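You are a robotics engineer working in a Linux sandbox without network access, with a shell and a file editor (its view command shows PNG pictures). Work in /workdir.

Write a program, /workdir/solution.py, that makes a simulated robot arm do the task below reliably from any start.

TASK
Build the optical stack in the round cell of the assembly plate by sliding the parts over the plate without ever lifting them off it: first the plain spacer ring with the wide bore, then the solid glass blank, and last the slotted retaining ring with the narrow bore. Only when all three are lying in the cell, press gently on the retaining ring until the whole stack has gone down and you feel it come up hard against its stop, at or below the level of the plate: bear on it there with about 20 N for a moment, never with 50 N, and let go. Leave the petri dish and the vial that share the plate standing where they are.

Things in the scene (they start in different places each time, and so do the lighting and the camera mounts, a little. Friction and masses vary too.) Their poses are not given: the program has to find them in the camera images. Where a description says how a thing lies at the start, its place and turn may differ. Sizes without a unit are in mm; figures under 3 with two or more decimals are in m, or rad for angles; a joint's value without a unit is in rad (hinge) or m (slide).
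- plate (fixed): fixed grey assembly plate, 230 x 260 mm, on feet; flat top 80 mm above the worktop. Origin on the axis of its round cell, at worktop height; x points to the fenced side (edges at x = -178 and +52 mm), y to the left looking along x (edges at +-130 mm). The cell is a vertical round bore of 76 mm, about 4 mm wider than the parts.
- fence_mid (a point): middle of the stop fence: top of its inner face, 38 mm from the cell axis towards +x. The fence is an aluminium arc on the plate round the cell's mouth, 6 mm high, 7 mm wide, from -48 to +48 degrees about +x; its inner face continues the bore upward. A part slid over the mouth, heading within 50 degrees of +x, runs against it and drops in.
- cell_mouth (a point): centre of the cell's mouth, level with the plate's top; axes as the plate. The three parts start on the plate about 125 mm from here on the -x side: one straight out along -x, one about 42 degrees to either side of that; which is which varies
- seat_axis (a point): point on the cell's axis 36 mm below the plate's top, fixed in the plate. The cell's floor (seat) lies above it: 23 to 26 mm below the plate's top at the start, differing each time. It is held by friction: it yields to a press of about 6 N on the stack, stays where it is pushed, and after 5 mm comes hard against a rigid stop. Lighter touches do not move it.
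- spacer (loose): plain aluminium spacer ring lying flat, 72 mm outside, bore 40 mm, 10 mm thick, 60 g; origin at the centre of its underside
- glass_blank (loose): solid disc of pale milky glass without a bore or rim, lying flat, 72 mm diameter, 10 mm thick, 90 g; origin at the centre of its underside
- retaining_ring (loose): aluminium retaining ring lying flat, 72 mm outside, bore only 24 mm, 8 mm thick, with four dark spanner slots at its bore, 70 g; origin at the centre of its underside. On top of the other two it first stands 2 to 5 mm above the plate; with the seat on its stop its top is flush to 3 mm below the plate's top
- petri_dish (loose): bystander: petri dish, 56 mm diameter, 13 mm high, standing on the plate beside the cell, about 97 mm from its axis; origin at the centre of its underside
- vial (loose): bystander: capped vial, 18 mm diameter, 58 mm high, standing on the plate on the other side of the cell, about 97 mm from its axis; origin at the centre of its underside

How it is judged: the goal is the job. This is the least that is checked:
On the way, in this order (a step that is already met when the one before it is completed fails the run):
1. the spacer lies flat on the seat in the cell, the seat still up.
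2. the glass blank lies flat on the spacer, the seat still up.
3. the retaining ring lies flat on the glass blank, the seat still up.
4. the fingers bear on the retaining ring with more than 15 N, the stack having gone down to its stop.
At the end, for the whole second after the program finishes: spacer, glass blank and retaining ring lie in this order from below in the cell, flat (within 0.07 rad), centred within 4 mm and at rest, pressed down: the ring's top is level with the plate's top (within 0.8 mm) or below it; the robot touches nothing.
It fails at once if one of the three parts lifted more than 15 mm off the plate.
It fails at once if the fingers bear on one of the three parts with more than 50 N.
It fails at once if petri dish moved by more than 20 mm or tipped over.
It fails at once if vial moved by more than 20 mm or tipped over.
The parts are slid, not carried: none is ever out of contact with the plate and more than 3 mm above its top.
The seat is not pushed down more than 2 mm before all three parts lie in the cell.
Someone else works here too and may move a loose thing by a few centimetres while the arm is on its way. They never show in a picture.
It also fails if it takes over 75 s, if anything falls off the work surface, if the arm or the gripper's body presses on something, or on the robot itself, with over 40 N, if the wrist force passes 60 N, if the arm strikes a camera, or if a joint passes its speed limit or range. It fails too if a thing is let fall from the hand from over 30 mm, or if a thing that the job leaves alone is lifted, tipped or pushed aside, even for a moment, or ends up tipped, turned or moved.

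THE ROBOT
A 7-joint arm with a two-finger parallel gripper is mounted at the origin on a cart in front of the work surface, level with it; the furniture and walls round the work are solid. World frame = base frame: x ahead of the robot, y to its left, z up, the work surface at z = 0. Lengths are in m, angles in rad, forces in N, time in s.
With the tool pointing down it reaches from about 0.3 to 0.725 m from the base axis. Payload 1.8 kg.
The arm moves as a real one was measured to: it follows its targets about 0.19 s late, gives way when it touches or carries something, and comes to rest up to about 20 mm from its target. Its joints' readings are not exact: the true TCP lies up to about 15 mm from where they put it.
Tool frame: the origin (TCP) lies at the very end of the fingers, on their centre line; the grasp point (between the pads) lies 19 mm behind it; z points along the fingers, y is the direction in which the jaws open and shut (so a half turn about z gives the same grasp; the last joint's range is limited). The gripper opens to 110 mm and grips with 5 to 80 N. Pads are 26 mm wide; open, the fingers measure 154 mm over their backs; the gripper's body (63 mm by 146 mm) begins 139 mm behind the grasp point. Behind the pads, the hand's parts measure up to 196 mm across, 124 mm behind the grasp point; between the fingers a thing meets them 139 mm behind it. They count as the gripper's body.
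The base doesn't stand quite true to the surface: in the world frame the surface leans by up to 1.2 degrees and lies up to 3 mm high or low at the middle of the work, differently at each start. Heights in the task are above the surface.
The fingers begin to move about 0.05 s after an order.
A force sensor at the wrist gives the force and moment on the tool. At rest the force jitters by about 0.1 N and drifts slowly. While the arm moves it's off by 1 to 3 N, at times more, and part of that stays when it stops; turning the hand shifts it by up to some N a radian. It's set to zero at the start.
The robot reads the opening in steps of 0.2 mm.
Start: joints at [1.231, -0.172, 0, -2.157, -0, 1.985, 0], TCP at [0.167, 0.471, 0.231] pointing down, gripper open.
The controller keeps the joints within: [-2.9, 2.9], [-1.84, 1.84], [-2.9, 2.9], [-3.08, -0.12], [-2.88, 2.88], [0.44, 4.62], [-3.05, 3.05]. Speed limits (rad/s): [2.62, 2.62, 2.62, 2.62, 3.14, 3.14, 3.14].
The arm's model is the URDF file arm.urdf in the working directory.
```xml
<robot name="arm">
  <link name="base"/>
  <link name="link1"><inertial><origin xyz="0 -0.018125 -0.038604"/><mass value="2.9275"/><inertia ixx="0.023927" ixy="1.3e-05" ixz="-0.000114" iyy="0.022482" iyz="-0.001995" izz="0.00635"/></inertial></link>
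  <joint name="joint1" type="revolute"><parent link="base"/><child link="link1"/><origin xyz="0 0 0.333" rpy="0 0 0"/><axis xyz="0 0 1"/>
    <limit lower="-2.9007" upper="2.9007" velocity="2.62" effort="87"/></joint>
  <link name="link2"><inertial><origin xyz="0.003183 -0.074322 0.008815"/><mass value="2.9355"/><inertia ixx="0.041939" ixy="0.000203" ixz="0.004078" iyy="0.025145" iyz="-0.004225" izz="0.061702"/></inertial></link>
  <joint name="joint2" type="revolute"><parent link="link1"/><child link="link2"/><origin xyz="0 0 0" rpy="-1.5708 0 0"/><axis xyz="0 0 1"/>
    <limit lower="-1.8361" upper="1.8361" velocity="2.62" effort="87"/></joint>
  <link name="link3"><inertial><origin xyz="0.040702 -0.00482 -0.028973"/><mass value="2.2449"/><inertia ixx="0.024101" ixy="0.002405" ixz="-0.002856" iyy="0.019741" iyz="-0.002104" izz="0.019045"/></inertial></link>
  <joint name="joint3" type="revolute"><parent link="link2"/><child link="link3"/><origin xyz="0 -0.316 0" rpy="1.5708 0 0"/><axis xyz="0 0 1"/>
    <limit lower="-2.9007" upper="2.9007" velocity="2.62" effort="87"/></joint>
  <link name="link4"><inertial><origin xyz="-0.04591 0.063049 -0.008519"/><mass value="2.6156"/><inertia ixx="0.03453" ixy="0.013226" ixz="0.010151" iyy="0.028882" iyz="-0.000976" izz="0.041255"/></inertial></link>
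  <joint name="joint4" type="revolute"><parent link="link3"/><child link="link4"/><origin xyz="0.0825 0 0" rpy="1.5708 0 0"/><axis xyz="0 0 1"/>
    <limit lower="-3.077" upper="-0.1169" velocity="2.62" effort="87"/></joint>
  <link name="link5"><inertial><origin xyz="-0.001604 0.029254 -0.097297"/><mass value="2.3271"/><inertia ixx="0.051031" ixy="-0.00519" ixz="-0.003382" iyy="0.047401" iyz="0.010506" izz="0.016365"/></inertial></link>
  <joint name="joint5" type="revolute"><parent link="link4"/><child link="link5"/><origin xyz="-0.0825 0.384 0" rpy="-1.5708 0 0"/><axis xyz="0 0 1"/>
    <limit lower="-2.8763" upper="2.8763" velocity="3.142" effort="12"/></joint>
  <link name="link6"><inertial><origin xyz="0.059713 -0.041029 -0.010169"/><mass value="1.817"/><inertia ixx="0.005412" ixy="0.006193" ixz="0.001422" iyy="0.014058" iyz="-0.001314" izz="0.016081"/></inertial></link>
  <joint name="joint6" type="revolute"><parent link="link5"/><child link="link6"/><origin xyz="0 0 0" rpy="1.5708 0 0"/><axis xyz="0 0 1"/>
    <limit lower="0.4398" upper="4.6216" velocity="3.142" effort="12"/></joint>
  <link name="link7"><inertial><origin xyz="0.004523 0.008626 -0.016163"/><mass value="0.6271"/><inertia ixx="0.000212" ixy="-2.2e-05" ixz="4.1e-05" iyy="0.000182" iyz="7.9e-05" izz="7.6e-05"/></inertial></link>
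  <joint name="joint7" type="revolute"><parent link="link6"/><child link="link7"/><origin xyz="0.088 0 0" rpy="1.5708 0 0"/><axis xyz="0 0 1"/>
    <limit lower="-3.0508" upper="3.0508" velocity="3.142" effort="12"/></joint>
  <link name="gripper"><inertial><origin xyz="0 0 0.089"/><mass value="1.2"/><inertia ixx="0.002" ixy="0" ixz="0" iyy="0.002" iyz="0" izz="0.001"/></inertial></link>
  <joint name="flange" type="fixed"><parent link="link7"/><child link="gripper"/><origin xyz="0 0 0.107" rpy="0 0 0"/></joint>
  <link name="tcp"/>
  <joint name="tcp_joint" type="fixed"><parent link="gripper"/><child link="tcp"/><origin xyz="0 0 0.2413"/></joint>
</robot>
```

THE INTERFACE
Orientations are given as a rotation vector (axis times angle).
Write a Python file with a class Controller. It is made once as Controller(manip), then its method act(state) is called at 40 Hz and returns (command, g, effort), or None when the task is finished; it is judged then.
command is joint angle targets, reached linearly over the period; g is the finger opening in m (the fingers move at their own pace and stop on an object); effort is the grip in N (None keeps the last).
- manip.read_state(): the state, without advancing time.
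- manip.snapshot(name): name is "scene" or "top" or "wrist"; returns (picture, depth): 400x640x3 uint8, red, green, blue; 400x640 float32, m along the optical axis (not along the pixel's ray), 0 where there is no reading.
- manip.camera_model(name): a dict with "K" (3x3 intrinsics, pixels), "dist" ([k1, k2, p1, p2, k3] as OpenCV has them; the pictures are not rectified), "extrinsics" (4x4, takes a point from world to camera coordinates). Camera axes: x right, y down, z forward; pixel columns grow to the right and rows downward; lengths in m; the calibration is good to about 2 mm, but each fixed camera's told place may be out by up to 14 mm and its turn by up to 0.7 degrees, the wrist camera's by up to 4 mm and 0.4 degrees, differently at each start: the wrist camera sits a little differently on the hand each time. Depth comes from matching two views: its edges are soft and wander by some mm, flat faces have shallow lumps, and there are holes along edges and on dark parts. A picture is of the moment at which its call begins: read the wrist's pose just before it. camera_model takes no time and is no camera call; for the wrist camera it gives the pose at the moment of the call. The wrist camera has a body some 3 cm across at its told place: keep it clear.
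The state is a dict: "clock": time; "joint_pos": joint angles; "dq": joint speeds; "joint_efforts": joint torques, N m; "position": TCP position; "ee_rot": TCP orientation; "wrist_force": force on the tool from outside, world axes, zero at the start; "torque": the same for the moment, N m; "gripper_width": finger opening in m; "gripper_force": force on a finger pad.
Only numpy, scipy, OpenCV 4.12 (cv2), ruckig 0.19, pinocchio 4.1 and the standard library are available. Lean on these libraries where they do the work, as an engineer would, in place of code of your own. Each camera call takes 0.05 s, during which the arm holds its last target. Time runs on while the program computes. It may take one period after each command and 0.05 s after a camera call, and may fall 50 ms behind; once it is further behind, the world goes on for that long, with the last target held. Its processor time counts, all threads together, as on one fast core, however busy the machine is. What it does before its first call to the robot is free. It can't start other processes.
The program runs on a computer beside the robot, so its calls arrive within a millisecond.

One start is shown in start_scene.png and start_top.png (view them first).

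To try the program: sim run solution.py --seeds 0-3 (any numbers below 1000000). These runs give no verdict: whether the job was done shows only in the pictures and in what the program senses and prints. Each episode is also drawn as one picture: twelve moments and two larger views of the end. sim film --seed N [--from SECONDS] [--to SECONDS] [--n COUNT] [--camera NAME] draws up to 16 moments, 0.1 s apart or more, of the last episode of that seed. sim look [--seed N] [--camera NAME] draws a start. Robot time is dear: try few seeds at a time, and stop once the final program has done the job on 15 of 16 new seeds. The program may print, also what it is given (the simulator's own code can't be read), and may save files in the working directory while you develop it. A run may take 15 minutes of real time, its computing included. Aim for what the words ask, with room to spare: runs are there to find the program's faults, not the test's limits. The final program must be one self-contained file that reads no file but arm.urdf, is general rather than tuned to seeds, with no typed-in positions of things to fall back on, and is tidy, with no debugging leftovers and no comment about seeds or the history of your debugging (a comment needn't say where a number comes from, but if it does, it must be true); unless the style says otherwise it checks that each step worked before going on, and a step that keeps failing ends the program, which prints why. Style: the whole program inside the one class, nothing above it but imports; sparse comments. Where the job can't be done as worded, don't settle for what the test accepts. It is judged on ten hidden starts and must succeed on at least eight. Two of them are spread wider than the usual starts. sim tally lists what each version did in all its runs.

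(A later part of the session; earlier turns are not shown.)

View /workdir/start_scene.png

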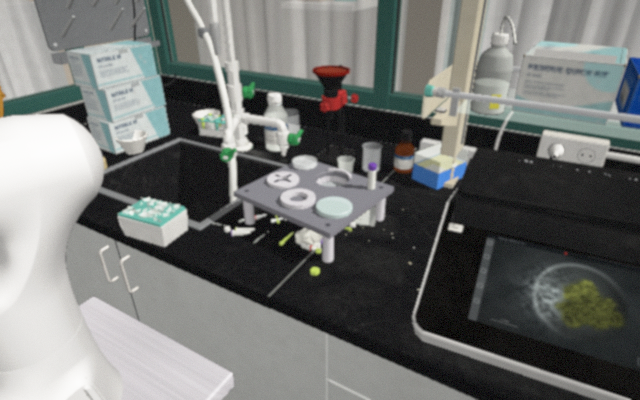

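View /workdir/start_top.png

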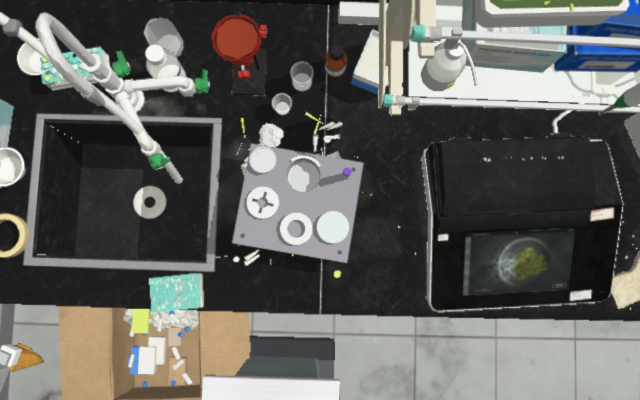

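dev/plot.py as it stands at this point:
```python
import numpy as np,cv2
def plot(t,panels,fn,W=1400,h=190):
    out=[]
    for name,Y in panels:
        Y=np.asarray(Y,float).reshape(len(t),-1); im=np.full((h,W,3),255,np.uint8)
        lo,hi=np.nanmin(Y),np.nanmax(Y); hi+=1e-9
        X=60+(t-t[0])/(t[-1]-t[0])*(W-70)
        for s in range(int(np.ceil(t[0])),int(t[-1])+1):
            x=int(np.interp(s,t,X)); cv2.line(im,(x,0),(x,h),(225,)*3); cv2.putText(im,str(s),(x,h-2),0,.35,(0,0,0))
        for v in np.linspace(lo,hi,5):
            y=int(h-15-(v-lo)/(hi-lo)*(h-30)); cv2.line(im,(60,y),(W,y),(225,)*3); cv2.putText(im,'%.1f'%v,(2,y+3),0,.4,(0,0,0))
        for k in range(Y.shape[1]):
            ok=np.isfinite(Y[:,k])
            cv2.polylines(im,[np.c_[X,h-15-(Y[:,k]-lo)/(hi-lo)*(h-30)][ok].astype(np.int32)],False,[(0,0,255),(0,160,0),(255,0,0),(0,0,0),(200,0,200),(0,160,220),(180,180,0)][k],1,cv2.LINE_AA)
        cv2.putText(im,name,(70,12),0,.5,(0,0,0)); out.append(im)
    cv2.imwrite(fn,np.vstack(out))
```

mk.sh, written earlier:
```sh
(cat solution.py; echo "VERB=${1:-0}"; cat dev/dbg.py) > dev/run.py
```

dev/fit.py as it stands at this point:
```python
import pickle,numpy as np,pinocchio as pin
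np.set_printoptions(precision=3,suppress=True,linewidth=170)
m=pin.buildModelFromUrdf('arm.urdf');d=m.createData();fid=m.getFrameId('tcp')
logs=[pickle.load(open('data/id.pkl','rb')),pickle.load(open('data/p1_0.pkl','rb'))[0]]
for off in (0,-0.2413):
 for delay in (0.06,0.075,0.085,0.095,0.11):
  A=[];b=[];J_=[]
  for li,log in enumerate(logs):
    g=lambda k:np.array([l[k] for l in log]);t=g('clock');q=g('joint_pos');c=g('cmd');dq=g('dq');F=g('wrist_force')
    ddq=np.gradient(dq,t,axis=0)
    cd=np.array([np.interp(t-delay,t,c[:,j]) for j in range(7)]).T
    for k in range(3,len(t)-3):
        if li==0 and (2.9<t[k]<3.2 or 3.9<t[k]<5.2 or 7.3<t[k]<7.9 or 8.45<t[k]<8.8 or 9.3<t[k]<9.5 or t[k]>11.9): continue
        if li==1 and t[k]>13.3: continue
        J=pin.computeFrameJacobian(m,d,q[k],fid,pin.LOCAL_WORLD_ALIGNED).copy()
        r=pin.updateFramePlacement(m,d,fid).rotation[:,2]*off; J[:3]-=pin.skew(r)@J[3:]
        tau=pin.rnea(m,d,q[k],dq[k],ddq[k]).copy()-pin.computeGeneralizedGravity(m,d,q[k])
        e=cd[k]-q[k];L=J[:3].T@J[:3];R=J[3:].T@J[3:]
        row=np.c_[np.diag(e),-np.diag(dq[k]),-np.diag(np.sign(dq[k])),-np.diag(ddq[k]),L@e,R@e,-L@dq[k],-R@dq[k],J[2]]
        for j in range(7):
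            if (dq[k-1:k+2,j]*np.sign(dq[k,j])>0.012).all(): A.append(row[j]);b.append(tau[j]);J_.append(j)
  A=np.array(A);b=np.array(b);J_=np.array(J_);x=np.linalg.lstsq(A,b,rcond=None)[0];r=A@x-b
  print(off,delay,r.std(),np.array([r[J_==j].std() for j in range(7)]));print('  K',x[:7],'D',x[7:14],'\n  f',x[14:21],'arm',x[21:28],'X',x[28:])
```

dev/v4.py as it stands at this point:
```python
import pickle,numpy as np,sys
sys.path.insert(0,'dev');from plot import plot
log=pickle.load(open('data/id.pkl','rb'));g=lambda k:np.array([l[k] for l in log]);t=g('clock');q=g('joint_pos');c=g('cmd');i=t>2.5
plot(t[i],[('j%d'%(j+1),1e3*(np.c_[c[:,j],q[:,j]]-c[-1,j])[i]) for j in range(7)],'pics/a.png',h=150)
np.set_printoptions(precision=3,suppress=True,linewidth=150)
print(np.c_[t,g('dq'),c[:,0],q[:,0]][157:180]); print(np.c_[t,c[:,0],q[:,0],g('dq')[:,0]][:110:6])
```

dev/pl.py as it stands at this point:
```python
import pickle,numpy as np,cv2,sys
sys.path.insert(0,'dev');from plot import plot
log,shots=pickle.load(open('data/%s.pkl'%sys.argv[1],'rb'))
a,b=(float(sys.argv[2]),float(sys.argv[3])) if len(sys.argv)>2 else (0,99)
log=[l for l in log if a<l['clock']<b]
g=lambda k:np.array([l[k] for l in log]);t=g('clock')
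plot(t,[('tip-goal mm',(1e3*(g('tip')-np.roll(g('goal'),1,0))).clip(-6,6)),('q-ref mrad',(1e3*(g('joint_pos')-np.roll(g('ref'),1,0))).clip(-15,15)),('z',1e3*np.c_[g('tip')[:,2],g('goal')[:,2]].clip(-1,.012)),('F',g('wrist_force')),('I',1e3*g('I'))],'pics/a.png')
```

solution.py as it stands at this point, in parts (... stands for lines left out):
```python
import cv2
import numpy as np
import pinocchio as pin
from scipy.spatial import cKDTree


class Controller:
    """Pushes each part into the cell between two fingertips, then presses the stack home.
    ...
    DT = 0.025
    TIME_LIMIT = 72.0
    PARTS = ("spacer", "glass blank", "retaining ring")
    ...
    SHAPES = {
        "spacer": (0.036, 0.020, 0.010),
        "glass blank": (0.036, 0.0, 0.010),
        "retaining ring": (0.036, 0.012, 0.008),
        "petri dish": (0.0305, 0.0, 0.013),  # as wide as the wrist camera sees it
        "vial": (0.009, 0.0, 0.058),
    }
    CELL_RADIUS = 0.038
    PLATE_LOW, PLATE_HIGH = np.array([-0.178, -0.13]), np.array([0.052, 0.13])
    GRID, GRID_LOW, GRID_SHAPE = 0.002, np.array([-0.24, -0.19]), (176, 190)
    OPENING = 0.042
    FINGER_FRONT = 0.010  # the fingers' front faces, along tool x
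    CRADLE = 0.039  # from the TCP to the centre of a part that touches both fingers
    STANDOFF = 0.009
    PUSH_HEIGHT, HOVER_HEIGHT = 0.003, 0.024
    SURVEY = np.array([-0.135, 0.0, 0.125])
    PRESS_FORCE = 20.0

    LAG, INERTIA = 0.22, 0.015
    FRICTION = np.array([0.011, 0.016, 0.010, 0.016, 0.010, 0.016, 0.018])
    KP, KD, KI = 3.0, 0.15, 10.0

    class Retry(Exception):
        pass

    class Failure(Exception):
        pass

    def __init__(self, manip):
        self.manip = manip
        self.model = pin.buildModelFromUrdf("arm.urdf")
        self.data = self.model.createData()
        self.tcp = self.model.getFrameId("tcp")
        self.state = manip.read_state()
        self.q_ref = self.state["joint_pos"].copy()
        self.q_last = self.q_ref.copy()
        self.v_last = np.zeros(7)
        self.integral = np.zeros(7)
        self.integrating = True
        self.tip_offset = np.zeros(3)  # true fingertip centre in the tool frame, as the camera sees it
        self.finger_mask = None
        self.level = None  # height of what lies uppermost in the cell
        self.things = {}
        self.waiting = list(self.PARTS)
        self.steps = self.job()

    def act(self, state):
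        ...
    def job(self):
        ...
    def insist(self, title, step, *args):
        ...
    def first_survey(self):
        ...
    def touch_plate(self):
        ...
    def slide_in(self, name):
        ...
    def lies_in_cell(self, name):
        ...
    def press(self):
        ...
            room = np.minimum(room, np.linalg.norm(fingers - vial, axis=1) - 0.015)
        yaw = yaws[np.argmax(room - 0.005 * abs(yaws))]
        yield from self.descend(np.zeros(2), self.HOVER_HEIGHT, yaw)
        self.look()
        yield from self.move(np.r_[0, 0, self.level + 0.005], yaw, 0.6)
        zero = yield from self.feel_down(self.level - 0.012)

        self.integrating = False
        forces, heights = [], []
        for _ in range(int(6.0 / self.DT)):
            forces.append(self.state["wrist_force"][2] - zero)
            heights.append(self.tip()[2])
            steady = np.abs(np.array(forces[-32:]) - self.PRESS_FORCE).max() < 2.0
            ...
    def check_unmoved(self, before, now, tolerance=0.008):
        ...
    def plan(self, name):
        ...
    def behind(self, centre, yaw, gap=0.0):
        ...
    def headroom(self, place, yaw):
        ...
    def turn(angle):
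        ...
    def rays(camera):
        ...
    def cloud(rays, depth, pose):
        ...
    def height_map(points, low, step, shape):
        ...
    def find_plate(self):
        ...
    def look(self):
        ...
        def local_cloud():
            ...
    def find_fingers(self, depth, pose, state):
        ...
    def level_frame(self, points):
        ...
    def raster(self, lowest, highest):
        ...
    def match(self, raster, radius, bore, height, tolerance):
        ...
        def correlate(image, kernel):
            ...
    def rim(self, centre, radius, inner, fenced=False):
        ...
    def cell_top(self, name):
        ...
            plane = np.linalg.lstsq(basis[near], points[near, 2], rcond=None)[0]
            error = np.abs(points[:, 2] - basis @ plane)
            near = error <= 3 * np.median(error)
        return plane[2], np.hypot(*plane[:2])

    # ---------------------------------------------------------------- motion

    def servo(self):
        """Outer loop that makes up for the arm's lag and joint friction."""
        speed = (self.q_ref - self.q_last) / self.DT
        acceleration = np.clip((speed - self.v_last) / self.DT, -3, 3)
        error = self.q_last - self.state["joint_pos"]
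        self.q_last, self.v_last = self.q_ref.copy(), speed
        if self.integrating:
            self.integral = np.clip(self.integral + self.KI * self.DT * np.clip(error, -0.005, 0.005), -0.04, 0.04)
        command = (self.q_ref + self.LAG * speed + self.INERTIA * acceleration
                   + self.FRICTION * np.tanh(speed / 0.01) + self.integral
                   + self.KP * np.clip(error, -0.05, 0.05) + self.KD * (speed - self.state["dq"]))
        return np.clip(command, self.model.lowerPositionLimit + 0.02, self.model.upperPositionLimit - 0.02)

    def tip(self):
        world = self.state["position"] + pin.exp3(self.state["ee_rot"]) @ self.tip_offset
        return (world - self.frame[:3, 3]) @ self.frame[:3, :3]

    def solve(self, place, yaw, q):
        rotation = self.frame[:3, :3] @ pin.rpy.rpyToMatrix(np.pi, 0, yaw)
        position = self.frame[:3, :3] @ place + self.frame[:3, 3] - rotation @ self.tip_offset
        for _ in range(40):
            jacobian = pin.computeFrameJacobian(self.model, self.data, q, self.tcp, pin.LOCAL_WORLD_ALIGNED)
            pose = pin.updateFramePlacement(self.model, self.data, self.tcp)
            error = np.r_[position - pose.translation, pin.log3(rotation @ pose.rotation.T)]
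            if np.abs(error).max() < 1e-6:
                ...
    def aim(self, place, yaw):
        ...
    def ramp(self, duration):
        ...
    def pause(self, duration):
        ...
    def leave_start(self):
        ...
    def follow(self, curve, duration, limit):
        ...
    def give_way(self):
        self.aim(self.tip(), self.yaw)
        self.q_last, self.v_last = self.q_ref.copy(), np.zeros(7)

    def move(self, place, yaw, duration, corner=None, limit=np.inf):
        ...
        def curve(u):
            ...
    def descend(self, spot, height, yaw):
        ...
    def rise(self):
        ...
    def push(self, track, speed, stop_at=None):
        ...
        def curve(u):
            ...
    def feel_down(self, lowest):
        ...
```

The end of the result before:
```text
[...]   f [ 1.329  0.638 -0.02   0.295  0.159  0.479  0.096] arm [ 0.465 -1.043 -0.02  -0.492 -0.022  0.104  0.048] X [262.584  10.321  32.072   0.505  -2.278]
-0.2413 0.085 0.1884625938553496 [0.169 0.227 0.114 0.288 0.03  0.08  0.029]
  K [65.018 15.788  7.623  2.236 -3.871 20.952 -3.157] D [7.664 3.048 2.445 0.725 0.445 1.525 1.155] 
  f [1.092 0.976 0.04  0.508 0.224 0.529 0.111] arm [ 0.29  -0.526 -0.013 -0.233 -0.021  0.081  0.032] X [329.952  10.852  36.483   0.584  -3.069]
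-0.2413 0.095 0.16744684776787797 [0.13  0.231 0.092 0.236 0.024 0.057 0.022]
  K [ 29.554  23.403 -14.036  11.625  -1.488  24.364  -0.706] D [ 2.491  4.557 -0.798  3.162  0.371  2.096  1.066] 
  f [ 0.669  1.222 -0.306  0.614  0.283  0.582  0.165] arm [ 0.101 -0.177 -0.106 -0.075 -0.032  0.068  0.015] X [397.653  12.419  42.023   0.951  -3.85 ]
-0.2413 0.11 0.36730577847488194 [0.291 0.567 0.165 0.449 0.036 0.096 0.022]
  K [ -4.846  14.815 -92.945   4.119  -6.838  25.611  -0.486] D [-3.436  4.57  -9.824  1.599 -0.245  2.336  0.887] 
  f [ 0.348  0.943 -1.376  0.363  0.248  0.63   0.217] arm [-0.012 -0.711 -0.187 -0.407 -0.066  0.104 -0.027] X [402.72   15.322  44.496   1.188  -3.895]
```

```bash
cd /workdir; cat > dev/fit2.py <<'E'
src=open('dev/fit.py').read()
src=src.replace('(0,-0.2413)','(-0.2413,)').replace('(0.06,0.075,0.085,0.095,0.11)','(0.08,0.085,0.09,0.095,0.1)')
src=src.replace("x=np.linalg.lstsq(A,b,rcond=None)[0]","x=np.r_[40,30,50,25,35,25,10,4,6,5,5,3,2,1,np.zeros(14),400,15,37,2,0.];fr=list(range(14,28))+[32];x[fr]=np.linalg.lstsq(A[:,fr],b-A@x,rcond=None)[0]")
exec(src)
E
python3 dev/fit2.py
```

```text
-0.2413 0.08 0.5362118071309301 [0.889 0.624 0.308 0.396 0.132 0.144 0.062]
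  K [40. 30. 50. 25. 35. 25. 10.] D [4. 6. 5. 5. 3. 2. 1.] 
  f [1.84  1.203 1.101 1.112 1.047 0.727 0.461] arm [0.216 0.393 0.209 0.392 0.14  0.021 0.095] X [400.     15.     37.      2.     -3.845]
-0.2413 0.085 0.3812391002614606 [0.614 0.429 0.185 0.299 0.102 0.126 0.046]
  K [40. 30. 50. 25. 35. 25. 10.] D [4. 6. 5. 5. 3. 2. 1.] 
  f [1.567 1.264 0.928 1.067 0.996 0.714 0.434] arm [0.194 0.265 0.167 0.274 0.103 0.037 0.07 ] X [400.     15.     37.      2.     -3.929]
-0.2413 0.09 0.26993676414862744 [0.356 0.277 0.26  0.242 0.074 0.11  0.03 ]
  K [40. 30. 50. 25. 35. 25. 10.] D [4. 6. 5. 5. 3. 2. 1.] 
  f [1.293 1.324 0.755 1.021 0.945 0.702 0.407] arm [0.171 0.137 0.125 0.156 0.067 0.052 0.045] X [400.     15.     37.      2.     -4.013]
-0.2413 0.095 0.26474689293585485 [0.198 0.26  0.442 0.252 0.051 0.097 0.017]
  K [40. 30. 50. 25. 35. 25. 10.] D [4. 6. 5. 5. 3. 2. 1.] 
  f [1.019 1.384 0.582 0.975 0.894 0.689 0.38 ] arm [0.148 0.009 0.082 0.038 0.031 0.068 0.021] X [400.     15.     37.      2.     -4.097]
-0.2413 0.1 0.3701600108178129 [0.338 0.394 0.646 0.323 0.042 0.089 0.017]
  K [40. 30. 50. 25. 35. 25. 10.] D [4. 6. 5. 5. 3. 2. 1.] 
  f [0.745 1.445 0.409 0.93  0.843 0.676 0.353] arm [ 0.126 -0.119  0.04  -0.081 -0.005  0.084 -0.004] X [400.     15.     37.      2.     -4.181]
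```

```bash
cd /workdir; python3 - <<'E'
import re
s=open('solution.py').read()
a=s.index("    LAG, INERTIA");b=s.index("    class Retry")
s=s[:a]+'''    # The arm as an impedance at its joints and flange, fitted to recorded motions.
    JOINT_STIFFNESS, JOINT_DAMPING = np.diag([40, 30, 50, 25, 35, 25, 10]), np.diag([4, 6, 5, 5, 3, 2, 1])
    FLANGE_STIFFNESS, FLANGE_DAMPING = np.diag([400] * 3 + [15] * 3), np.diag([37] * 3 + [2] * 3)
    FRICTION = np.array([1.15, 1.3, 0.75, 1.0, 0.9, 0.68, 0.38])
    ROTOR_INERTIA, SAG_FORCE = 0.08, 4.0
    DELAY_STEPS = 4
    KP, KI = 0.7, 4.0

'''+s[b:]
s=s.replace('''        self.q_last = self.q_ref.copy()
        self.v_last = np.zeros(7)
''','''        self.history = deque([self.q_ref] * (self.DELAY_STEPS + 1), self.DELAY_STEPS + 1)
''').replace("import cv2\n","from collections import deque\n\nimport cv2\n",1)
s=s.replace('''        self.tcp = self.model.getFrameId("tcp")
''','''        self.tcp, self.flange = self.model.getFrameId("tcp"), self.model.getFrameId("gripper")
''')
s=s.replace("        self.q_last, self.v_last = self.q_ref.copy(), np.zeros(7)\n","        self.history.extend([self.q_ref] * len(self.history))\n")
a=s.index("    def servo");b=s.index("    def tip(")
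s=s[:a]+'''    def servo(self):
        """Joint targets that make up for the arm's damping, inertia and friction."""
        q, past = self.q_ref, self.history
        past.append(q)
        speed = (past[-1] - past[-2]) / self.DT
        acceleration = np.clip((past[-1] - 2 * past[-2] + past[-3]) / self.DT ** 2, -4, 4)
        error = np.clip(past[0] - self.state["joint_pos"], -0.03, 0.03)
        jacobian = pin.computeFrameJacobian(self.model, self.data, q, self.flange, pin.LOCAL_WORLD_ALIGNED)
        stiffness = self.JOINT_STIFFNESS + jacobian.T @ self.FLANGE_STIFFNESS @ jacobian
        damping = self.JOINT_DAMPING + jacobian.T @ self.FLANGE_DAMPING @ jacobian
        torque = (pin.rnea(self.model, self.data, q, speed, acceleration)
                  - pin.computeGeneralizedGravity(self.model, self.data, q)
                  + self.ROTOR_INERTIA * acceleration + damping @ speed + self.SAG_FORCE * jacobian[2])
        if self.precise:
            self.integral = np.clip(self.integral + self.KI * self.DT * np.clip(error, -0.005, 0.005), -0.02, 0.02)
            torque += self.FRICTION * self.A * np.tanh((speed + self.B * error) / self.C)
        command = q + np.linalg.solve(stiffness, torque) + self.KP * error + self.integral
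        return np.clip(command, self.model.lowerPositionLimit + 0.02, self.model.upperPositionLimit - 0.02)

'''+s[b:]
s=s.replace("self.integrating","self.precise")
open('solution.py','w').write(s)
E
cat > dev/arm.py <<'E'
import sys,numpy as np,pinocchio as pin
sys.path.insert(0,'.');sys.path.insert(0,'dev');from solution import Controller as C;from plot import plot
from multiprocessing import Pool
def run(par,fs=1.,seed=0,pl=False):
    rg=np.random.default_rng(seed)
    m=pin.buildModelFromUrdf('arm.urdf');d=m.createData();fl=m.getFrameId('gripper');tc=m.getFrameId('tcp')
    q=np.array([1.231,-.172,0,-2.157,0,1.985,0]);v=np.zeros(7);f=C.FRICTION*fs*rg.uniform(.85,1.15,7)
    def st(t):
        pin.framesForwardKinematics(m,d,q);M=d.oMf[tc]
        return dict(clock=t,joint_pos=q.copy(),dq=v.copy(),position=M.translation.copy(),ee_rot=pin.log3(M.rotation),wrist_force=np.zeros(3))
    class Mn: read_state=lambda s:st(0)
    c=C(Mn());c.__dict__.update(par);c.frame=np.eye(4);c.frame[:3,3]=[.6,-.08,.08];c.frame[:2,:2]=c.turn(-.1)
    c.tag=0
    def job():
        yield from c.leave_start();yield from c.pause(.5)
        for y in (.8,0):
            e=np.array([np.cos(y),np.sin(y)])
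            yield from c.descend(-.173*e,.024,y);c.tag=1;yield from c.pause(.15)
            yield from c.move(np.r_[-.173*e,.003],y,.7);yield from c.pause(.1);c.tag=2;yield from c.pause(.15)
            yield from c.push(np.array([np.r_[-.173*e,y],np.r_[-.089*e,.8*y]]),.045);yield from c.pause(.25)
            yield from c.push(np.array([np.r_[-.089*e,.8*y],np.r_[-.039*e,.7*y]]),.028)
            yield from c.push(np.array([np.r_[-.039*e,.7*y],np.r_[-.047*e,.7*y]]),.028);yield from c.pause(.3);c.tag=0
            yield from c.rise()
    c.steps=job();T=[0];U=[q.copy()];t=0;h=.0025;log=[];lam=np.zeros(7);sag=rg.uniform(2.5,5.5)
    while True:
        r=c.act(st(t))
        if r is None:break
        log.append(np.r_[t,c.tag,c.tip(),c.goal,q-c.history[0]]);T.append(t+.025);U.append(r[0])
        J=pin.computeFrameJacobian(m,d,q,fl,pin.LOCAL_WORLD_ALIGNED);K=C.JOINT_STIFFNESS+J.T@C.FLANGE_STIFFNESS@J;D=C.JOINT_DAMPING+J.T@C.FLANGE_DAMPING@J
        M=pin.crba(m,d,q);M=np.triu(M)+np.triu(M,1).T+.08*np.eye(7);W=np.linalg.inv(M+h*D);cor=pin.rnea(m,d,q,v,0*v)-pin.computeGeneralizedGravity(m,d,q)
        UU=np.array(U[-7:])
        for k in range(10):
            u=np.array([np.interp(t-.067,T[-7:],UU[:,j]) for j in range(7)])
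            v=W@(M@v+h*(K@(u-q)-cor-sag*J[2]+lam))
            for it in range(3):
                for j in range(7):
                    n=min(f[j],max(-f[j],lam[j]-v[j]/(h*W[j,j])));v+=W[:,j]*h*(n-lam[j]);lam[j]=n
            q=q+h*v;t+=h
    L=np.array(log);e=1e3*(L[:,2:5]-np.roll(L[:,5:8],4,0));i=L[:,1]==2
    if pl: plot(L[:,0],[('e',e.clip(-5,5)),('q',(1e3*L[:,8:]).clip(-15,15)),('tag',L[:,1])],'pics/a.png',h=260)
    return np.r_[np.abs(e[i]).max(0),np.sqrt((e[i]**2).mean(0))]
def ev(p): return np.array([run(p,fs,k) for k,fs in enumerate((.75,1,1.3))])
if __name__=='__main__':
    np.set_printoptions(precision=1,suppress=True,linewidth=170)
    P=[dict(KP=kp,KI=ki,A=a,B=b,C=.005) for kp,ki in ((.7,4),(1.2,4),(1,8)) for a in (.7,.9) for b in (0,1,3)]
    for p,r in zip(P,Pool(4).map(ev,P)): print(p,*r)
E
OMP_NUM_THREADS=1 python3 dev/arm.py
```

```text
{'KP': 0.7, 'KI': 4, 'A': 0.7, 'B': 0, 'C': 0.005} [1.7 1.3 0.5 0.5 0.4 0.2] [3.4 1.7 1.8 1.1 0.7 0.6] [3.8 3.  2.2 1.6 1.1 0.9]
{'KP': 0.7, 'KI': 4, 'A': 0.7, 'B': 1, 'C': 0.005} [1.7 1.8 0.5 0.5 0.5 0.2] [3.4 1.6 1.8 1.  0.4 0.6] [3.8 2.7 2.2 1.5 0.8 0.8]
{'KP': 0.7, 'KI': 4, 'A': 0.7, 'B': 3, 'C': 0.005} [1.7 1.2 1.  0.4 0.3 0.3] [3.4 2.  1.8 1.  0.6 0.6] [3.7 2.9 2.2 1.5 0.8 0.8]
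{'KP': 0.7, 'KI': 4, 'A': 0.9, 'B': 0, 'C': 0.005} [2.6 2.2 1.5 0.8 0.7 0.4] [2.4 1.9 1.1 0.5 0.7 0.4] [3.  3.4 1.4 0.9 0.9 0.6]
{'KP': 0.7, 'KI': 4, 'A': 0.9, 'B': 1, 'C': 0.005} [2.7 2.5 1.4 0.7 0.6 0.3] [1.6 2.2 1.  0.5 0.6 0.3] [2.2 2.4 1.3 0.9 0.7 0.5]
{'KP': 0.7, 'KI': 4, 'A': 0.9, 'B': 3, 'C': 0.005} [2.7 1.3 0.7 0.6 0.3 0.3] [1.5 1.6 1.  0.4 0.4 0.4] [2.4 2.2 1.4 0.8 0.6 0.5]
{'KP': 1.2, 'KI': 4, 'A': 0.7, 'B': 0, 'C': 0.005} [2.4 1.9 1.7 0.8 0.7 0.7] [3.2 2.9 2.1 1.  0.8 0.9] [3.6 2.1 2.7 1.4 0.7 1.2]
{'KP': 1.2, 'KI': 4, 'A': 0.7, 'B': 1, 'C': 0.005} [1.7 1.3 1.3 0.5 0.4 0.5] [3.1 3.1 2.  0.9 1.  0.8] [3.4 4.  2.5 1.2 1.3 1. ]
{'KP': 1.2, 'KI': 4, 'A': 0.7, 'B': 3, 'C': 0.005} [1.5 1.1 0.9 0.4 0.4 0.3] [3.  1.7 2.1 0.8 0.7 0.8] [3.1 3.2 2.2 1.1 1.  1. ]
{'KP': 1.2, 'KI': 4, 'A': 0.9, 'B': 0, 'C': 0.005} [3.4 2.5 1.6 0.9 0.8 0.6] [2.7 2.3 2.2 0.8 0.8 0.8] [2.7 2.3 2.7 1.  0.6 1. ]
{'KP': 1.2, 'KI': 4, 'A': 0.9, 'B': 1, 'C': 0.005} [2.6 2.3 1.2 0.6 0.5 0.5] [2.3 2.4 1.9 0.7 0.8 0.8] [2.2 2.9 1.8 0.8 0.9 0.8]
{'KP': 1.2, 'KI': 4, 'A': 0.9, 'B': 3, 'C': 0.005} [2.4 1.7 1.1 0.6 0.5 0.5] [1.7 2.3 1.7 0.6 0.8 0.7] [1.7 1.7 1.9 0.6 0.7 0.7]
{'KP': 1, 'KI': 8, 'A': 0.7, 'B': 0, 'C': 0.005} [4.  3.7 3.4 1.6 1.1 1.5] [4.3 4.5 4.1 1.5 1.4 1.5] [4.8 3.9 3.8 1.5 1.4 1.4]
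{'KP': 1, 'KI': 8, 'A': 0.7, 'B': 1, 'C': 0.005} [2.3 6.9 1.8 0.9 2.6 0.8] [4.5 4.9 4.6 1.6 1.6 1.5] [4.3 5.1 4.5 1.6 1.7 1.5]
{'KP': 1, 'KI': 8, 'A': 0.7, 'B': 3, 'C': 0.005} [ 5.8 12.   4.1  2.   6.8  1.6] [3.6 4.9 3.5 1.2 1.5 1.5] [4.4 4.4 3.8 1.2 0.9 1.3]
{'KP': 1, 'KI': 8, 'A': 0.9, 'B': 0, 'C': 0.005} [7.  3.9 3.8 1.9 1.1 1.5] [4.5 4.9 3.8 1.5 1.4 1.5] [4.4 3.7 3.9 1.6 1.2 1.7]
{'KP': 1, 'KI': 8, 'A': 0.9, 'B': 1, 'C': 0.005} [ 3.4 14.   4.1  1.3  6.5  1.6] [3.4 5.2 3.5 1.3 1.8 1.5] [3.7 4.8 3.6 1.4 1.7 1.5]
{'KP': 1, 'KI': 8, 'A': 0.9, 'B': 3, 'C': 0.005} [ 4.9 15.8  5.4  1.8  8.3  1.9] [4.6 7.2 3.9 1.5 2.7 1.7] [4.5 4.3 4.3 1.7 1.5 1.7]
```

```bash
cd /workdir; sed -i 's/P=\[dict.*/P=[dict(KP=kp,KI=ki,A=a,B=b,C=c) for kp,ki in ((.3,2),(.5,3),(.7,2)) for a in (.85,1.) for b,c in ((3,.005),(3,.01),(6,.01))]/' dev/arm.py; OMP_NUM_THREADS=1 python3 dev/arm.py
```

```text
{'KP': 0.3, 'KI': 2, 'A': 0.85, 'B': 3, 'C': 0.005} [2.7 1.  1.2 0.7 0.3 0.3] [2.1 2.1 1.2 0.7 0.6 0.3] [2.9 2.7 1.7 1.5 1.  0.5]
{'KP': 0.3, 'KI': 2, 'A': 0.85, 'B': 3, 'C': 0.01} [2.8 1.8 1.5 0.7 0.6 0.4] [2.4 3.  1.3 0.8 0.9 0.4] [2.9 4.5 1.7 1.6 1.4 0.6]
{'KP': 0.3, 'KI': 2, 'A': 0.85, 'B': 6, 'C': 0.01} [2.7 1.2 0.9 0.7 0.4 0.3] [2.4 2.1 1.3 0.7 0.7 0.4] [3.  2.8 1.8 1.6 1.  0.6]
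{'KP': 0.3, 'KI': 2, 'A': 1.0, 'B': 3, 'C': 0.005} [3.7 2.2 1.6 0.9 0.5 0.5] [1.1 1.  0.7 0.4 0.4 0.2] [2.1 2.4 1.1 0.8 0.8 0.3]
{'KP': 0.3, 'KI': 2, 'A': 1.0, 'B': 3, 'C': 0.01} [3.6 1.9 1.4 0.9 0.5 0.5] [1.  2.3 0.8 0.4 0.8 0.3] [2.2 3.9 1.1 0.8 1.2 0.4]
{'KP': 0.3, 'KI': 2, 'A': 1.0, 'B': 6, 'C': 0.01} [3.5 1.8 1.4 1.  0.5 0.5] [0.9 1.5 0.8 0.3 0.5 0.3] [2.2 2.4 1.1 0.8 0.8 0.4]
{'KP': 0.5, 'KI': 3, 'A': 0.85, 'B': 3, 'C': 0.005} [2.5 1.9 1.  0.6 0.4 0.3] [2.1 1.9 1.2 0.6 0.5 0.3] [2.6 2.4 1.7 1.1 0.7 0.6]
{'KP': 0.5, 'KI': 3, 'A': 0.85, 'B': 3, 'C': 0.01} [2.7 1.2 1.4 0.7 0.4 0.3] [2.4 2.2 1.3 0.7 0.6 0.4] [2.8 2.7 1.8 1.2 0.9 0.6]
{'KP': 0.5, 'KI': 3, 'A': 0.85, 'B': 6, 'C': 0.01} [2.6 2.  0.8 0.7 0.5 0.3] [2.3 1.9 1.3 0.6 0.6 0.4] [2.7 2.5 1.8 1.2 0.7 0.6]
{'KP': 0.5, 'KI': 3, 'A': 1.0, 'B': 3, 'C': 0.005} [3.6 2.  1.2 0.9 0.5 0.4] [1.  2.  0.9 0.3 0.4 0.3] [1.8 2.1 1.  0.6 0.6 0.3]
{'KP': 0.5, 'KI': 3, 'A': 1.0, 'B': 3, 'C': 0.01} [3.4 1.6 1.2 0.8 0.5 0.4] [1.1 2.  1.1 0.3 0.6 0.3] [1.8 2.5 1.1 0.6 0.8 0.4]
{'KP': 0.5, 'KI': 3, 'A': 1.0, 'B': 6, 'C': 0.01} [3.4 1.6 1.1 0.9 0.4 0.4] [1.  2.  1.  0.3 0.5 0.3] [1.9 2.1 1.1 0.7 0.6 0.4]
{'KP': 0.7, 'KI': 2, 'A': 0.85, 'B': 3, 'C': 0.005} [2.5 1.9 0.8 0.6 0.4 0.3] [1.9 1.7 1.3 0.6 0.5 0.3] [2.4 2.3 1.9 1.2 0.7 0.5]
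{'KP': 0.7, 'KI': 2, 'A': 0.85, 'B': 3, 'C': 0.01} [2.5 1.2 1.  0.6 0.5 0.3] [2.2 1.8 1.5 0.7 0.6 0.4] [2.7 2.3 2.  1.2 0.8 0.5]
{'KP': 0.7, 'KI': 2, 'A': 0.85, 'B': 6, 'C': 0.01} [2.5 1.7 0.9 0.7 0.4 0.3] [2.2 1.7 1.5 0.6 0.5 0.4] [2.6 2.4 2.  1.2 0.8 0.5]
{'KP': 0.7, 'KI': 2, 'A': 1.0, 'B': 3, 'C': 0.005} [3.4 2.2 1.2 0.9 0.6 0.4] [1.  1.6 0.7 0.3 0.4 0.2] [1.7 1.9 1.1 0.6 0.6 0.3]
{'KP': 0.7, 'KI': 2, 'A': 1.0, 'B': 3, 'C': 0.01} [3.3 1.9 1.2 0.8 0.5 0.4] [1.  1.8 0.7 0.3 0.6 0.2] [1.7 1.9 1.2 0.7 0.7 0.3]
{'KP': 0.7, 'KI': 2, 'A': 1.0, 'B': 6, 'C': 0.01} [3.3 2.4 1.2 0.9 0.6 0.4] [0.9 1.6 0.7 0.3 0.5 0.2] [1.7 2.  1.3 0.7 0.6 0.3]
```

```bash
cd /workdir; sed -i 's/KP, KI = 0.7, 4.0/KP, KI = 0.7, 2.5/; s/torque += self.FRICTION \* self.A \* np.tanh((speed + self.B \* error) \/ self.C)/torque += 0.95 * self.FRICTION * np.tanh((speed + 3.0 * error) \/ 0.005)/' solution.py
cat >> dev/dbg.py <<'E'
    def servo(s):
        if VERB and len(s.log)%40==0: pickle.dump((s.log,[]),open('/workdir/data/last.pkl','wb'))
        return super().servo()
E
sed -i "s/np.roll(g('goal'),1,0)/np.roll(g('goal'),4,0)/; s/np.roll(g('ref'),1,0)/np.roll(g('ref'),4,0)/" dev/pl.py
sh dev/mk.sh 1; sim run dev/run.py --seeds 1; python3 dev/pl.py last
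```

View /workdir/pics/a.png

```text
seed 1: ran (44.83 s, 1.46 s of it while the program computed)
  peaks (forces smoothed over 0.04 s; joint_speed as a share of its limit): {'wrist_N': 19.54, 'joint_speed': 0.67}
  printed:
      look 2.6 shift [ 10.2 -27.5   2.1] tip [-139.8   30.6  121.8] spa[-127.1   -7.7] gla[-93.8 -79.6] ret[-70.7  83.9] pet[ 18.9 -97.5] via[11.8 95.4] 
      look 2.6 shift [ 0.1  0.2 -0. ] tip [-139.9   30.5  121.9] spa[-127.5   -7.9] gla[-93.8 -79.8] ret[-70.7  83.8] pet[ 18.7 -97.6] via[12.  95.1] 
      look 4.3 shift [0.4 2.7 0.6] tip [-148.2   75.8   24.4] spa[-127.3   -7.6] gla[-93.7 -79.6] ret[-71.   84.4] 
      look 6.5 shift [-0.1  1.1 -0.1] tip [-147.9   77.1    0.1] spa[-127.4   -8.1] gla[-93.8 -79.9] ret[-71.2  84. ] cradle [ 20.5 -85.2]
      look 8.1 shift [-0.7 -4.6 -1. ] tip [-134.5    4.   125.5] spa[-126.7   -7.4] gla[-93.8 -79.5] ret[-70.4  84.9] pet[ 18.9 -97.7] via[11.9 95.1] 
      plan spacer [-126.7   -7.4] yaw [10.1 -3.2] {'gla': 5, 'ret': 13, 'pet': 33, 'via': 51} head inf
      look 9.6 shift [-0.5  2.1 -0.3] tip [-173.   -17.9   25.1] spa[-127.    -7.7] gla[-93.5 -79.4] ret[-70.7  84.5] 
      look 10.5 shift [0. 0. 0.] tip [-174.   -15.9    3.1] spa[-126.7   -7.1] gla[-93.3 -78.9] ret[-70.6  85.2] cradle [48.1  0.4]
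      look 12.6 shift [0.2 0.7 0.3] tip [-87.2  -2.1   2.7] spa[-47.4  -0.5] gla[-93.2 -79.6] ret[-70.6  84.5] pet[ 19.5 -97.5] via[12.4 94.6] cradle [39.8  0.5]
      look 14.9 shift [0.5 0.1 0. ] tip [-48.8   1.9   3.3] pet[ 18.8 -97.5] via[12.5 94.5] 
    14.9 s: the spacer lies in the cell, top at -15.9 mm
      look 16.4 shift [-0.3 -3.3  0. ] tip [-134.8    3.8  124.9] gla[-93.7 -78.8] ret[-70.1  85.5] pet[ 19.3 -97.3] via[11.9 95.4] 
      plan glass blank [-93.7 -78.8] yaw [47.5 32.5] {'ret': 38, 'pet': 24, 'via': 51} head inf
      look 18.0 shift [-1.3 -0.  -2.2] tip [-124.4 -114.6   26.4] gla[-93.6 -79.6] pet[ 19.  -97.3] 
      look 18.8 shift [0.  0.  0.1] tip [-125.5 -114.5    3.2] gla[-93.5 -79.1] pet[ 19.4 -96.8] cradle [47.7  0.3]
      look 20.8 shift [0.3 0.9 1.2] tip [-70.9 -54.2   2. ] gla[-40.6 -29.6] ret[-70.7  84.5] pet[ 19.3 -97.3] cradle [39.1  0.4]
      look 23.2 shift [0.  0.  0.5] tip [-40.  -26.    2.8] ret[-70.4  84.9] pet[ 19.4 -97.2] via[12.9 95.3] 
    23.2 s: the glass blank lies in the cell, top at -5.9 mm
      look 24.8 shift [ 1.2 -0.7  0.4] tip [-136.8    1.3  124.5] ret[-70.1  85.2] pet[ 19.  -97.3] via[11.4 94.9] 
      plan retaining ring [-70.1  85.2] yaw [-62.9 -37.6] {'pet': 33, 'via': 29} head inf
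      look 26.6 shift [0.  0.  1.9] tip [-91.5 127.8  22.9] ret[-66.6  88.3] via[15.3 99.6] 
      look 27.5 shift [-0. -0. -0.] tip [-88.4 130.4   3.1] ret[-66.6  88.8] via[ 15.2 100.2] cradle [47.   0.4]
      look 29.2 shift [-0.  -0.  -0.8] tip [-59.8  64.2   3.8] ret[-33.6  34.2] via[14.5 98.1] cradle [39.8  0. ]
      look 31.6 shift [-0.  -0.  -0.3] tip [-38.   29.4   3.8] pet[ 20.9 -93.9] via[14.6 98. ] 
    31.6 s: the retaining ring lies in the cell, top at 1.9 mm
      look 33.3 shift [-0.  -0.  -0.6] tip [-136.6   -2.   123.8] pet[ 19.1 -97. ] via[11.4 95.2] 
      look 35.0 shift [0.  0.  0.1] tip [ 1.1  0.8 27.3] pet[ 18. -98.] via[12.9 96.4] 
      look 43.4 shift [-0.  -0.  -0.1] tip [-135.8    2.2  123.4] pet[ 19.  -97.3] via[11.4 94.9] 
    43.4 s: pressed with 19.2 N, top at -2.9 mm
    Done: the stack is built and pressed against its stop.
      offset [ 0.6 -1.9  0.1] cell [651.6  -7.2  81.7] seat -26.1
      file r0
seed 1 drawn, picture: /workdir/pics/film_5_1.png
1 run
```

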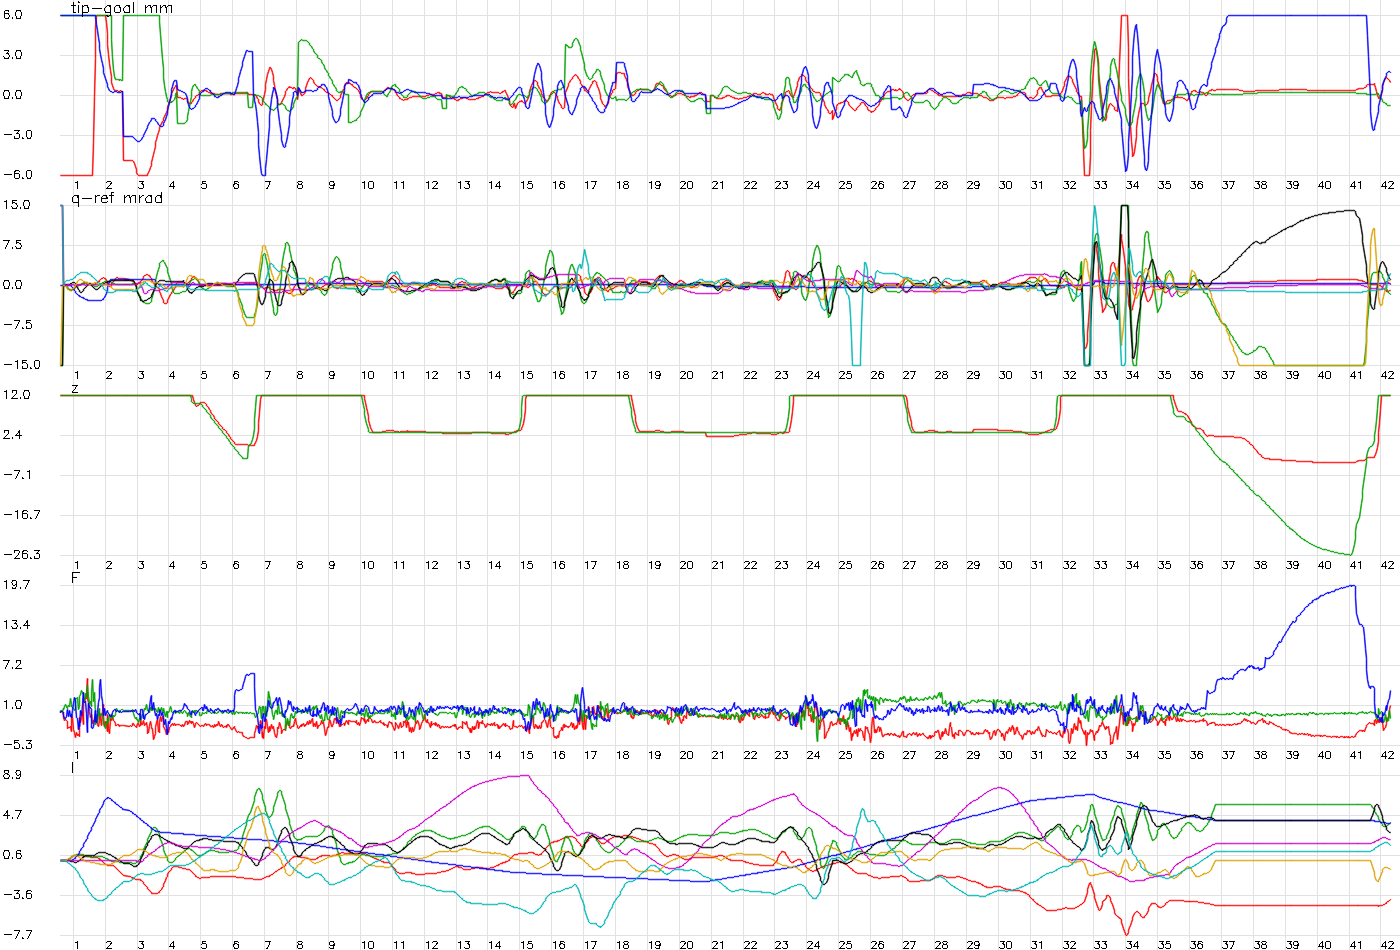

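View /workdir/pics/film_5_1.png

```bash
cd /workdir; cat > dev/sh.py <<'E'
import sys,pickle,numpy as np,cv2
sys.path.insert(0,'.');from solution import Controller as C
log,shots=pickle.load(open('data/%s.pkl'%sys.argv[1],'rb'))
t=np.array([l['clock'] for l in log]);d=np.diff(t);print([(round(a,2),round(b,3)) for a,b in zip(t[:-1][d>.026].tolist(),d[d>.026].tolist())])
out=[]
for k in map(int,sys.argv[2:]):
    s=shots[k];P=C.cloud(C.rays(s['cm']),s['dep'],np.linalg.inv(s.get('frame'))@np.linalg.inv(s['cm']['extrinsics']))
    z=cv2.applyColorMap(np.clip((P[...,2]+.008)/0.02*255,0,255).astype(np.uint8),cv2.COLORMAP_TURBO); z[s['dep']==0]=0
    z[abs(np.hypot(P[...,0],P[...,1])-.038)<.0003]=255
    im=s['im'][...,::-1].copy();cv2.putText(im,'%.1f'%s['st']['clock'],(130,20),0,.7,(0,0,255),2)
    out.append(np.vstack([im[:280,120:520],z[:280,120:520]]))
while len(out)%4: out.append(0*out[0])
cv2.imwrite('pics/a.png',np.vstack([np.hstack(out[i:i+4]) for i in range(0,len(out),4)]))
E
python3 dev/sh.py r0 14 15 16 17 18 19 20 22
```

View /workdir/pics/a.png

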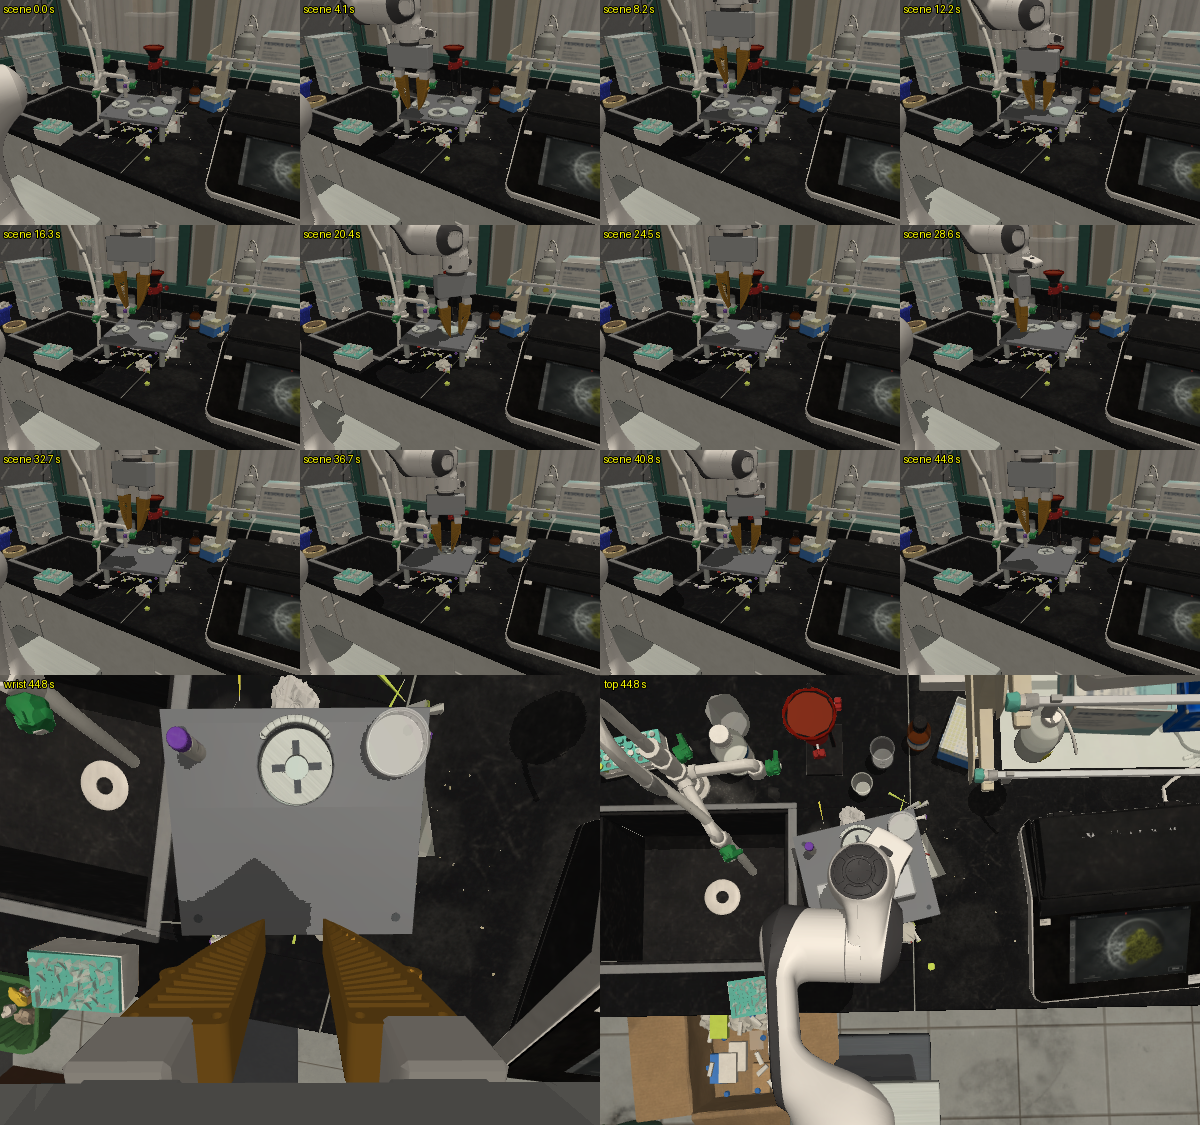

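```text
[(0.0, 0.583), (2.58, 0.183), (4.27, 0.075), (6.49, 0.075), (8.07, 0.075), (9.64, 0.075), (10.47, 0.075), (12.57, 0.075), (14.87, 0.075), (16.44, 0.075), (18.02, 0.075), (18.84, 0.075), (20.84, 0.075), (23.24, 0.075), (24.82, 0.075), (26.64, 0.075), (27.47, 0.075), (29.22, 0.075), (31.52, 0.075), (31.64, 0.075), (32.62, 0.092), (33.28, 0.075), (33.73, 0.117), (34.83, 0.083), (35.01, 0.075), (35.93, 0.117), (37.02, 0.092), (38.09, 0.075), (39.14, 0.075), (40.19, 0.075), (41.24, 0.092), (42.31, 0.158)]
```

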